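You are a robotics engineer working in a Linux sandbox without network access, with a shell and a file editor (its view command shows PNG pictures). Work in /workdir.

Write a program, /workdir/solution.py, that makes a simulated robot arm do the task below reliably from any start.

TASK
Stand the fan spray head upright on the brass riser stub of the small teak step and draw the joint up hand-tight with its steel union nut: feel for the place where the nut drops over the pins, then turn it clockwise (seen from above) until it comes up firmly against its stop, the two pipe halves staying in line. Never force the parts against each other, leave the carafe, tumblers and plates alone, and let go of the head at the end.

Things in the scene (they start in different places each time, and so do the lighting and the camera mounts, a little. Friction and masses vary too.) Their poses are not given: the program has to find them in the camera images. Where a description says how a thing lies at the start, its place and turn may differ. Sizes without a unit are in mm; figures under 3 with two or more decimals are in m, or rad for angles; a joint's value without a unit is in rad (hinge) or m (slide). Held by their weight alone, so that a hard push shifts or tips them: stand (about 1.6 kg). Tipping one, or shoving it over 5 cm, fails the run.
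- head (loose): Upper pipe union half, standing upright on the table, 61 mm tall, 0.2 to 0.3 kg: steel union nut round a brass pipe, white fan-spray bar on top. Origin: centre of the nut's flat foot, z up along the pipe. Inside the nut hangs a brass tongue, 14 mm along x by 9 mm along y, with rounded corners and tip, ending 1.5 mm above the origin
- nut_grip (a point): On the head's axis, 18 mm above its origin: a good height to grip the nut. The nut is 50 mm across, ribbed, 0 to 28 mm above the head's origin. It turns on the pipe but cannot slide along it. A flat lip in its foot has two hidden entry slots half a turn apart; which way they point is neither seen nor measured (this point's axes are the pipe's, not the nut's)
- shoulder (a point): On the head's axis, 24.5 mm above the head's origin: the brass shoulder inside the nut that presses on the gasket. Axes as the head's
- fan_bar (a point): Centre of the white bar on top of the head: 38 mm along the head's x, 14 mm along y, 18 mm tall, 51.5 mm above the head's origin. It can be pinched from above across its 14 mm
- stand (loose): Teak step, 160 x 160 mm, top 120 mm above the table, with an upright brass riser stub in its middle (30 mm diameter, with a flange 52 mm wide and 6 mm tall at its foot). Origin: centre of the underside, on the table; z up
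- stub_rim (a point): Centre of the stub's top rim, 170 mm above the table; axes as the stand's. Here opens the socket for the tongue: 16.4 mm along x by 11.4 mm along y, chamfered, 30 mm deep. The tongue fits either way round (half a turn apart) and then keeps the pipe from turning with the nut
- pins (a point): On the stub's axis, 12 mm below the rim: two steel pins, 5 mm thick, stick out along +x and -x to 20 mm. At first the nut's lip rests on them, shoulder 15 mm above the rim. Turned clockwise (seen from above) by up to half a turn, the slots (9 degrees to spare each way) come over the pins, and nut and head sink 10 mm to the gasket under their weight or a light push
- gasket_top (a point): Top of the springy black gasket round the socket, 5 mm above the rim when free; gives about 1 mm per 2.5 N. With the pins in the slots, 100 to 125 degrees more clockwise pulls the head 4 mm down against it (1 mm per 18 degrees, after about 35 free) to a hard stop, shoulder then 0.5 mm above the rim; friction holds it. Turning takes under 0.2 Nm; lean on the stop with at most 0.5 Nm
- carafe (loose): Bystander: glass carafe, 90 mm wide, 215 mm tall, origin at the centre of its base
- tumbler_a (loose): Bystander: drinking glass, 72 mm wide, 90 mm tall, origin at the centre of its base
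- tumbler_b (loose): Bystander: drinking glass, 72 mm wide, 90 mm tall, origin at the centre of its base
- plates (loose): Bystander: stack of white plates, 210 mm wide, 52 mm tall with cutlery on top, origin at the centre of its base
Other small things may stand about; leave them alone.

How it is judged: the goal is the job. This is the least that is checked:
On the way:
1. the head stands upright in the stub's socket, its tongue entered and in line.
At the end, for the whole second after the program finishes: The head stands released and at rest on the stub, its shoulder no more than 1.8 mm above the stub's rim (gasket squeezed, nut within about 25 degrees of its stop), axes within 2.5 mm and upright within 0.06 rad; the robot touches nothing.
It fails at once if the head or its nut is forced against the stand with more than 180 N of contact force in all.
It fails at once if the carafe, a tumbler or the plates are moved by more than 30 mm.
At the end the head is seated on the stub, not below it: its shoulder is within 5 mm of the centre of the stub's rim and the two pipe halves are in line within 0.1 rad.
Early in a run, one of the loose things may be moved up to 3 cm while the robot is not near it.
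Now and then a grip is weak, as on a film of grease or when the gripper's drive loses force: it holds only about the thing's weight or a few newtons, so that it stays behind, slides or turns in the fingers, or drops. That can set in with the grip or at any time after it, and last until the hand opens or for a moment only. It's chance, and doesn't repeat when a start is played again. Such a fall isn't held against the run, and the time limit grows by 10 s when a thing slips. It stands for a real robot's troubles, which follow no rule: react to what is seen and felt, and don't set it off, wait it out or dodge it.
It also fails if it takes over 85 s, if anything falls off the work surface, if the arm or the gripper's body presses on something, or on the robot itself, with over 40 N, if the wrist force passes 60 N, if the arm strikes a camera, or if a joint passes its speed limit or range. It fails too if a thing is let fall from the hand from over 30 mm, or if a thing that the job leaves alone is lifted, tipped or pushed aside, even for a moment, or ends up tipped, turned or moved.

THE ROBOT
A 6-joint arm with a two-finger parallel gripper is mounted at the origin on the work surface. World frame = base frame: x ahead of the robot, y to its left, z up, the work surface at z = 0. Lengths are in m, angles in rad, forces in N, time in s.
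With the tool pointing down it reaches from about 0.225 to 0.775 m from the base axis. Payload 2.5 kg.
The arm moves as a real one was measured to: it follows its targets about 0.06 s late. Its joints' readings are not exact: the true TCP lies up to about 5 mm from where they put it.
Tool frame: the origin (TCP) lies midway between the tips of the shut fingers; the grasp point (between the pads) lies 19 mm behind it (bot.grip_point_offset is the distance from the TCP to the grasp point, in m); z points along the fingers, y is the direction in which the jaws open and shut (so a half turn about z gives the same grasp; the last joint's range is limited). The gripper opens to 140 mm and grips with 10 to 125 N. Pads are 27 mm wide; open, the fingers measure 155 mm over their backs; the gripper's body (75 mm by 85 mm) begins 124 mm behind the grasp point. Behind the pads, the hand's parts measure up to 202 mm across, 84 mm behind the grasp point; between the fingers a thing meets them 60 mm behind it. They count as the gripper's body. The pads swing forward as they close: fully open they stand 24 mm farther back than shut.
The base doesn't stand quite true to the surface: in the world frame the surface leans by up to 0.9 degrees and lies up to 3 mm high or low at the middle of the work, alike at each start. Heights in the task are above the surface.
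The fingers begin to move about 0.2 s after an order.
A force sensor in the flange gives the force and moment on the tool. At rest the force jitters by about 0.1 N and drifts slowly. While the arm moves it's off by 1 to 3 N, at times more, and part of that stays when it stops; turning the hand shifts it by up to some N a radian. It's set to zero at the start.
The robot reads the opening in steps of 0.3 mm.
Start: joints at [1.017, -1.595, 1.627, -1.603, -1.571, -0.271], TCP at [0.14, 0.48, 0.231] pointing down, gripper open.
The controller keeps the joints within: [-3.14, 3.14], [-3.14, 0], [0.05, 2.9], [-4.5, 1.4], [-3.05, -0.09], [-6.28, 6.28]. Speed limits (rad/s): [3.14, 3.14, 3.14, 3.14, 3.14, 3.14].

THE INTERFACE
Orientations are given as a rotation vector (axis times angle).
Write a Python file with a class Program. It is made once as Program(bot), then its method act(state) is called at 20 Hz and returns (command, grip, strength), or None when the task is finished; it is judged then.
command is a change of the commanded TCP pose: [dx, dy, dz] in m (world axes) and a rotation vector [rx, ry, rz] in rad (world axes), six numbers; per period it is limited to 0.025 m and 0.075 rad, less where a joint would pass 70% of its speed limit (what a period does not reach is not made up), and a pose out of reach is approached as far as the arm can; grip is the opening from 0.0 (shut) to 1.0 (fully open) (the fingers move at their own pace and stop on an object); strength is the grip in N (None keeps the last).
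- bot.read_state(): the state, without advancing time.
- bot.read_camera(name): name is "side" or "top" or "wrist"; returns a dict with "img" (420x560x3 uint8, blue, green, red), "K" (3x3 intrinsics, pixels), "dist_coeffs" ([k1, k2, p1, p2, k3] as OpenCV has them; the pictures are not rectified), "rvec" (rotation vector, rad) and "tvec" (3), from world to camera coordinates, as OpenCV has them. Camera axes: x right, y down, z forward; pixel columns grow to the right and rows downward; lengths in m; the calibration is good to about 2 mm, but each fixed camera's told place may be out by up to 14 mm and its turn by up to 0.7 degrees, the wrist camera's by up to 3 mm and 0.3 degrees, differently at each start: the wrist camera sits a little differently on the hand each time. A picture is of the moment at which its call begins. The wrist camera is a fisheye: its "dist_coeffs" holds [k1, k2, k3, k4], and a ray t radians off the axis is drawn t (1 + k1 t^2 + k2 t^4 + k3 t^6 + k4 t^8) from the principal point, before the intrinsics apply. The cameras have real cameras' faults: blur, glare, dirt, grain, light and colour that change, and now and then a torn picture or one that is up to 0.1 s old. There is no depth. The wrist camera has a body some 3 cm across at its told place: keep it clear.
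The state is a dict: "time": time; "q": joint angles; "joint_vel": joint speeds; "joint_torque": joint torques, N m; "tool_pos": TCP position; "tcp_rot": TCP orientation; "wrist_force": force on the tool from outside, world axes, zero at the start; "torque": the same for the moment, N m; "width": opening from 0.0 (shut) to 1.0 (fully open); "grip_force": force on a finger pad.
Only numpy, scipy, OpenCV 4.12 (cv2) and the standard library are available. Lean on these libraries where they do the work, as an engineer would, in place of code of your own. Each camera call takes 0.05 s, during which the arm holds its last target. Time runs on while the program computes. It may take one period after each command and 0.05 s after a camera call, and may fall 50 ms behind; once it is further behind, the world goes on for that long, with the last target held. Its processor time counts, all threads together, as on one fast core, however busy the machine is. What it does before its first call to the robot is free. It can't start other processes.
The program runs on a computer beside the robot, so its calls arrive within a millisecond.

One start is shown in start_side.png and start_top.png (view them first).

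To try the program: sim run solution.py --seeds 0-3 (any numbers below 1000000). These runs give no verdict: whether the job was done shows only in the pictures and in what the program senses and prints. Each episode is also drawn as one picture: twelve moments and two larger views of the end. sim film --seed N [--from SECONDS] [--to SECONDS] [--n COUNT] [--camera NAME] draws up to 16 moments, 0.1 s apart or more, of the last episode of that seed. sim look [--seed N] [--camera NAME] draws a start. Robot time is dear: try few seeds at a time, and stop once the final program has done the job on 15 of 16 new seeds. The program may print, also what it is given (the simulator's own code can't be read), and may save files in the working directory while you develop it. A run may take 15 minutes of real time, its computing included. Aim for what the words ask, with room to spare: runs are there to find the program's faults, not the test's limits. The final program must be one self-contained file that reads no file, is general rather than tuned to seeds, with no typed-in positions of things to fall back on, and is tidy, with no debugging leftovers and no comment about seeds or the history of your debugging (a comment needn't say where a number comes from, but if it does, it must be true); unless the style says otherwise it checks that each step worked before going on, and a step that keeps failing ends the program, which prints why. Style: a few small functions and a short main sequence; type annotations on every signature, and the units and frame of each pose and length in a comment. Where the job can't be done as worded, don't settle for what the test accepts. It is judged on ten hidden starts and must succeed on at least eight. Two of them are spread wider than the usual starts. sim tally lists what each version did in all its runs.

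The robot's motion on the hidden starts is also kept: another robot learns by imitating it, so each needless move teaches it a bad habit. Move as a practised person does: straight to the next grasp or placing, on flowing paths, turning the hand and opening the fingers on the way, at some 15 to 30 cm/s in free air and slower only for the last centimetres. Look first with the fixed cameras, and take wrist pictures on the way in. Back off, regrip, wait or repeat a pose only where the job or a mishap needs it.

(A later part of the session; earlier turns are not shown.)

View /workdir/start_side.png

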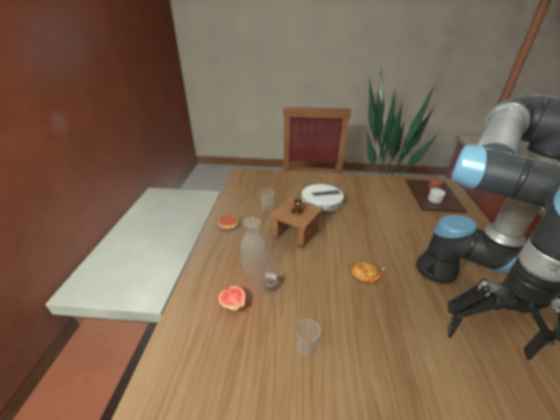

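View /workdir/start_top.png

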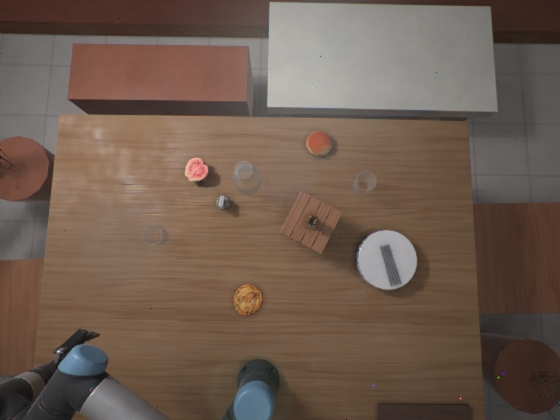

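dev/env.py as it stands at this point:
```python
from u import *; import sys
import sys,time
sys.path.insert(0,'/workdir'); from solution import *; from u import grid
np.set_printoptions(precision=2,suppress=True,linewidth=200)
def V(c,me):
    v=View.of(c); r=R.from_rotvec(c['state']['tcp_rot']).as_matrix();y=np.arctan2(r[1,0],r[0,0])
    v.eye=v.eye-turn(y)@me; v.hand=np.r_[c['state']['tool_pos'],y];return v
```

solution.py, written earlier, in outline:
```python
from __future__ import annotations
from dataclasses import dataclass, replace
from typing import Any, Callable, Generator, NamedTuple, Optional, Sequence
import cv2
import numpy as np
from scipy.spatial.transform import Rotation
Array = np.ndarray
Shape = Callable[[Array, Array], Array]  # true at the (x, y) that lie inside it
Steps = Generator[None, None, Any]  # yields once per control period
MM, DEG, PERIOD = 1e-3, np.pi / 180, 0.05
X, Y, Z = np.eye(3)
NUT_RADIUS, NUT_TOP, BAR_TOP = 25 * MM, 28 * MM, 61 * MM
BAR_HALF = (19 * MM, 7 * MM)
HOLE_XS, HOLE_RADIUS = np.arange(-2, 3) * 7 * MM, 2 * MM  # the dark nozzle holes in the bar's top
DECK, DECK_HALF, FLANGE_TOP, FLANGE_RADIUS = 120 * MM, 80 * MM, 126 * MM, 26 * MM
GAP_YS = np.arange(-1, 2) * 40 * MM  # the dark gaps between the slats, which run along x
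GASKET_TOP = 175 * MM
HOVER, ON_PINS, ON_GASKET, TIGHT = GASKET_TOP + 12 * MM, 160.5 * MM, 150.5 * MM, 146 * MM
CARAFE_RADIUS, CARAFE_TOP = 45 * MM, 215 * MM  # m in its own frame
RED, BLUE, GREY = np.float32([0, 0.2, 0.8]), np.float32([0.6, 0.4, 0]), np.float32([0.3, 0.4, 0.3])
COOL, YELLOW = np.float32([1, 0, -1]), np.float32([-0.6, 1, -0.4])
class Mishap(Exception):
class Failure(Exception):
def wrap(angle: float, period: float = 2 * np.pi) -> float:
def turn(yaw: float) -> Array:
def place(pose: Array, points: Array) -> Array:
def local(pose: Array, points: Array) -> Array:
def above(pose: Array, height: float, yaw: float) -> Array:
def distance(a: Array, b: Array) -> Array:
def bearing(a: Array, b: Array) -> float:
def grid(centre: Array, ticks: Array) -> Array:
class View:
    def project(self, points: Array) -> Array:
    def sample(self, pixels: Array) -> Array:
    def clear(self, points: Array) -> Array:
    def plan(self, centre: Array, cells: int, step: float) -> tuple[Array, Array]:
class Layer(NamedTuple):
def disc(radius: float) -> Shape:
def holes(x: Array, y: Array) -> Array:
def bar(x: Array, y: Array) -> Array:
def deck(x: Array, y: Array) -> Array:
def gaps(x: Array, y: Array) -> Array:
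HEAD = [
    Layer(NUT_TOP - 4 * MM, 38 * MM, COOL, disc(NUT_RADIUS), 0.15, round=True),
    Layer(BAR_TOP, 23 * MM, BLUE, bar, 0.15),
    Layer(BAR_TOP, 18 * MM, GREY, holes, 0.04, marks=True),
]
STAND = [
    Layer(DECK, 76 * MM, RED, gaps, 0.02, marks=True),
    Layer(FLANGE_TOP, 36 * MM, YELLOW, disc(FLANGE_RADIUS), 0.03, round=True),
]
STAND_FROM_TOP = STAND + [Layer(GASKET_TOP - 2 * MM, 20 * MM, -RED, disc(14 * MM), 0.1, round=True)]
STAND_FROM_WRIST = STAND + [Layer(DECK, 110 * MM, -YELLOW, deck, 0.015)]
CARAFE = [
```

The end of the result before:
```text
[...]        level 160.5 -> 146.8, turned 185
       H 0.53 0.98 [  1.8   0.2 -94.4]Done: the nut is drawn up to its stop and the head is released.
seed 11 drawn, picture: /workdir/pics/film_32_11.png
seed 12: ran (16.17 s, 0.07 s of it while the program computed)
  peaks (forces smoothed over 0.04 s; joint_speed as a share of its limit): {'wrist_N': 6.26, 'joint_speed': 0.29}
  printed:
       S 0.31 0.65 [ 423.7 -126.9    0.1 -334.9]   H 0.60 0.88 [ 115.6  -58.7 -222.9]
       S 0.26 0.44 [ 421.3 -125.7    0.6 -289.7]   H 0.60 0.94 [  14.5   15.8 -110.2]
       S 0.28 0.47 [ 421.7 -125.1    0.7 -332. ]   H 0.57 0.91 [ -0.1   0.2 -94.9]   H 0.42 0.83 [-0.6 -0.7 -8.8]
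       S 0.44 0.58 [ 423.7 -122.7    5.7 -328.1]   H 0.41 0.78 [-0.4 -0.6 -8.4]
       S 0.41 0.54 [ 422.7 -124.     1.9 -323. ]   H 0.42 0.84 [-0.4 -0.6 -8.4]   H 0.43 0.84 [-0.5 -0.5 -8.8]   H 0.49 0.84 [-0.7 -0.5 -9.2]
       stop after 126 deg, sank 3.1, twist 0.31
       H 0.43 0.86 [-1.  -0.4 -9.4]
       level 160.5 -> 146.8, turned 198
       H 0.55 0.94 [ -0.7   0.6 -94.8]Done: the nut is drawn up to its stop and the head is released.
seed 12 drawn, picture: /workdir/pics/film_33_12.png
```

```bash
cd /workdir; cat > dev/t14.py <<'E'
from env import *
import solution as S
D={}
fe,rs=S.find_edges,S.robust_solve
def fe2(view,edges,px,ac,reach):
    r=fe(view,edges,px,ac,reach);D.update(px=px,ac=ac,off=r[0],con=r[1]);return r
def rs2(sl,off,tr,pr):
    x=rs(sl,off,tr,pr);D.update(res=off-sl@x,tr=tr);return x
S.find_edges,S.robust_solve=fe2,rs2
ims=[]
for n in map(int,sys.argv[1:]):
    log,pics,me=runpics(n)
    g=[i for i,c in enumerate(pics) if c['state']['width']<.37][0]
    top=[p for p in pickle.load(open(f'/workdir/data/r{n}.pkl','rb'))[1] if p['name']=='top'][0]
    def mk(c):
        rot=R.from_rotvec(c['rvec']).as_matrix();return View(np.float32(c['img']),c['K'],c['dist_coeffs'],rot,-rot.T@c['tvec'])
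    def V(c):
        v=mk(c); r=R.from_rotvec(c['state']['tcp_rot']).as_matrix();y=np.arctan2(r[1,0],r[0,0])
        v.eye=v.eye-turn(y)@me; v.hand=np.r_[c['state']['tool_pos'],y];return v
    st,_=search(mk(top),STAND_FROM_TOP,WORKSPACE,.45,.003,half_turn(30));sc=Scene(st,st,st,None)
    for c in pics[1:g]+pics[g+1:g+3]: v=V(c);ok=see_stand(v,sc)
    cl=v.clear(place(sc.stand,STAND_EDGES.points));o=[]
    for k in (0,1):
        m=cl&(STAND_EDGES.marks==k);r=D['res'][m];cn=D['con'][m]
        o+=[m.sum(),np.array([np.median(r),np.median(cn),np.mean((abs(r)<.7)&(cn>.05)),np.mean((abs(r)<1.1)&(cn>.05))])]
    ims.append(draw(c,[D[k][cl] for k in ('px','ac','off','con','res')],size=500))
    f=[]
    for dx,dy in ((.008,0),(-.008,0),(.02,0),(0,.04),(0,-.04)):
        p=np.r_[place(sc.stand,np.array([dx,dy,0])),sc.stand[3]];q=fit(v,STAND_EDGES,p);m=v.clear(place(p,STAND_EDGES.points))&(STAND_EDGES.marks==0)
        f.append(-1 if distance(q[0],sc.stand)<.002 else 0 if q[1]==0 else np.mean((abs(D['res'][m])<1.1)&(D['con'][m]>.05)))
    print(n,ok,*o,np.array(f))
cv2.imwrite('/workdir/pics/a.png',grid(ims[-9:],3))
E
python3 dev/t14.py 0 2 3 4 5 6 7 8 9 10 11 12
```

View /workdir/pics/a.png

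```text
0 True 29 [-0.35  0.52  0.59  0.93] 42 [0.1  0.49 1.   1.  ] [0.15 0.68 0.17 0.   0.  ]
2 True 28 [-0.44  0.33  0.68  0.75] 39 [0.08 0.55 1.   1.  ] [ 0.11 -1.    0.1   0.09  0.  ]
3 True 25 [0.05 0.5  0.96 1.  ] 40 [0.01 0.65 0.82 0.88] [-1.    0.44  0.05  0.11  0.11]
4 True 27 [-0.22  0.54  0.63  0.7 ] 42 [0.08 0.5  1.   1.  ] [0.22 0.45 0.14 0.04 0.  ]
5 True 24 [0.05 0.55 0.75 0.88] 40 [0.03 0.71 0.9  0.95] [0.23 0.86 0.21 0.15 0.08]
6 True 27 [-0.06  0.52  0.85  1.  ] 41 [-0.    0.54  1.    1.  ] [0.36 0.58 0.25 0.23 0.35]
7 True 25 [0.06 0.48 0.88 1.  ] 41 [0.01 0.71 0.93 1.  ] [-1.    0.5   0.08  0.    0.07]
8 True 27 [-0.47  0.48  0.52  0.67] 41 [0.09 0.45 1.   1.  ] [0.09 0.25 0.03 0.   0.  ]
9 True 25 [-0.11  0.4   0.92  1.  ] 39 [-0.04  0.57  1.    1.  ] [-1.   -1.    0.11  0.    0.11]
10 True 28 [-0.11  0.47  0.71  0.89] 42 [0.07 0.47 1.   1.  ] [-1.    0.67  0.05  0.06  0.  ]
11 True 27 [-0.35  0.42  0.63  0.67] 39 [0.02 0.48 1.   1.  ] [0.18 0.27 0.17 0.07 0.  ]
12 True 26 [-0.04  0.46  0.54  0.69] 40 [-0.01  0.79  1.    1.  ] [0.09 1.   0.1  0.08 0.09]
```

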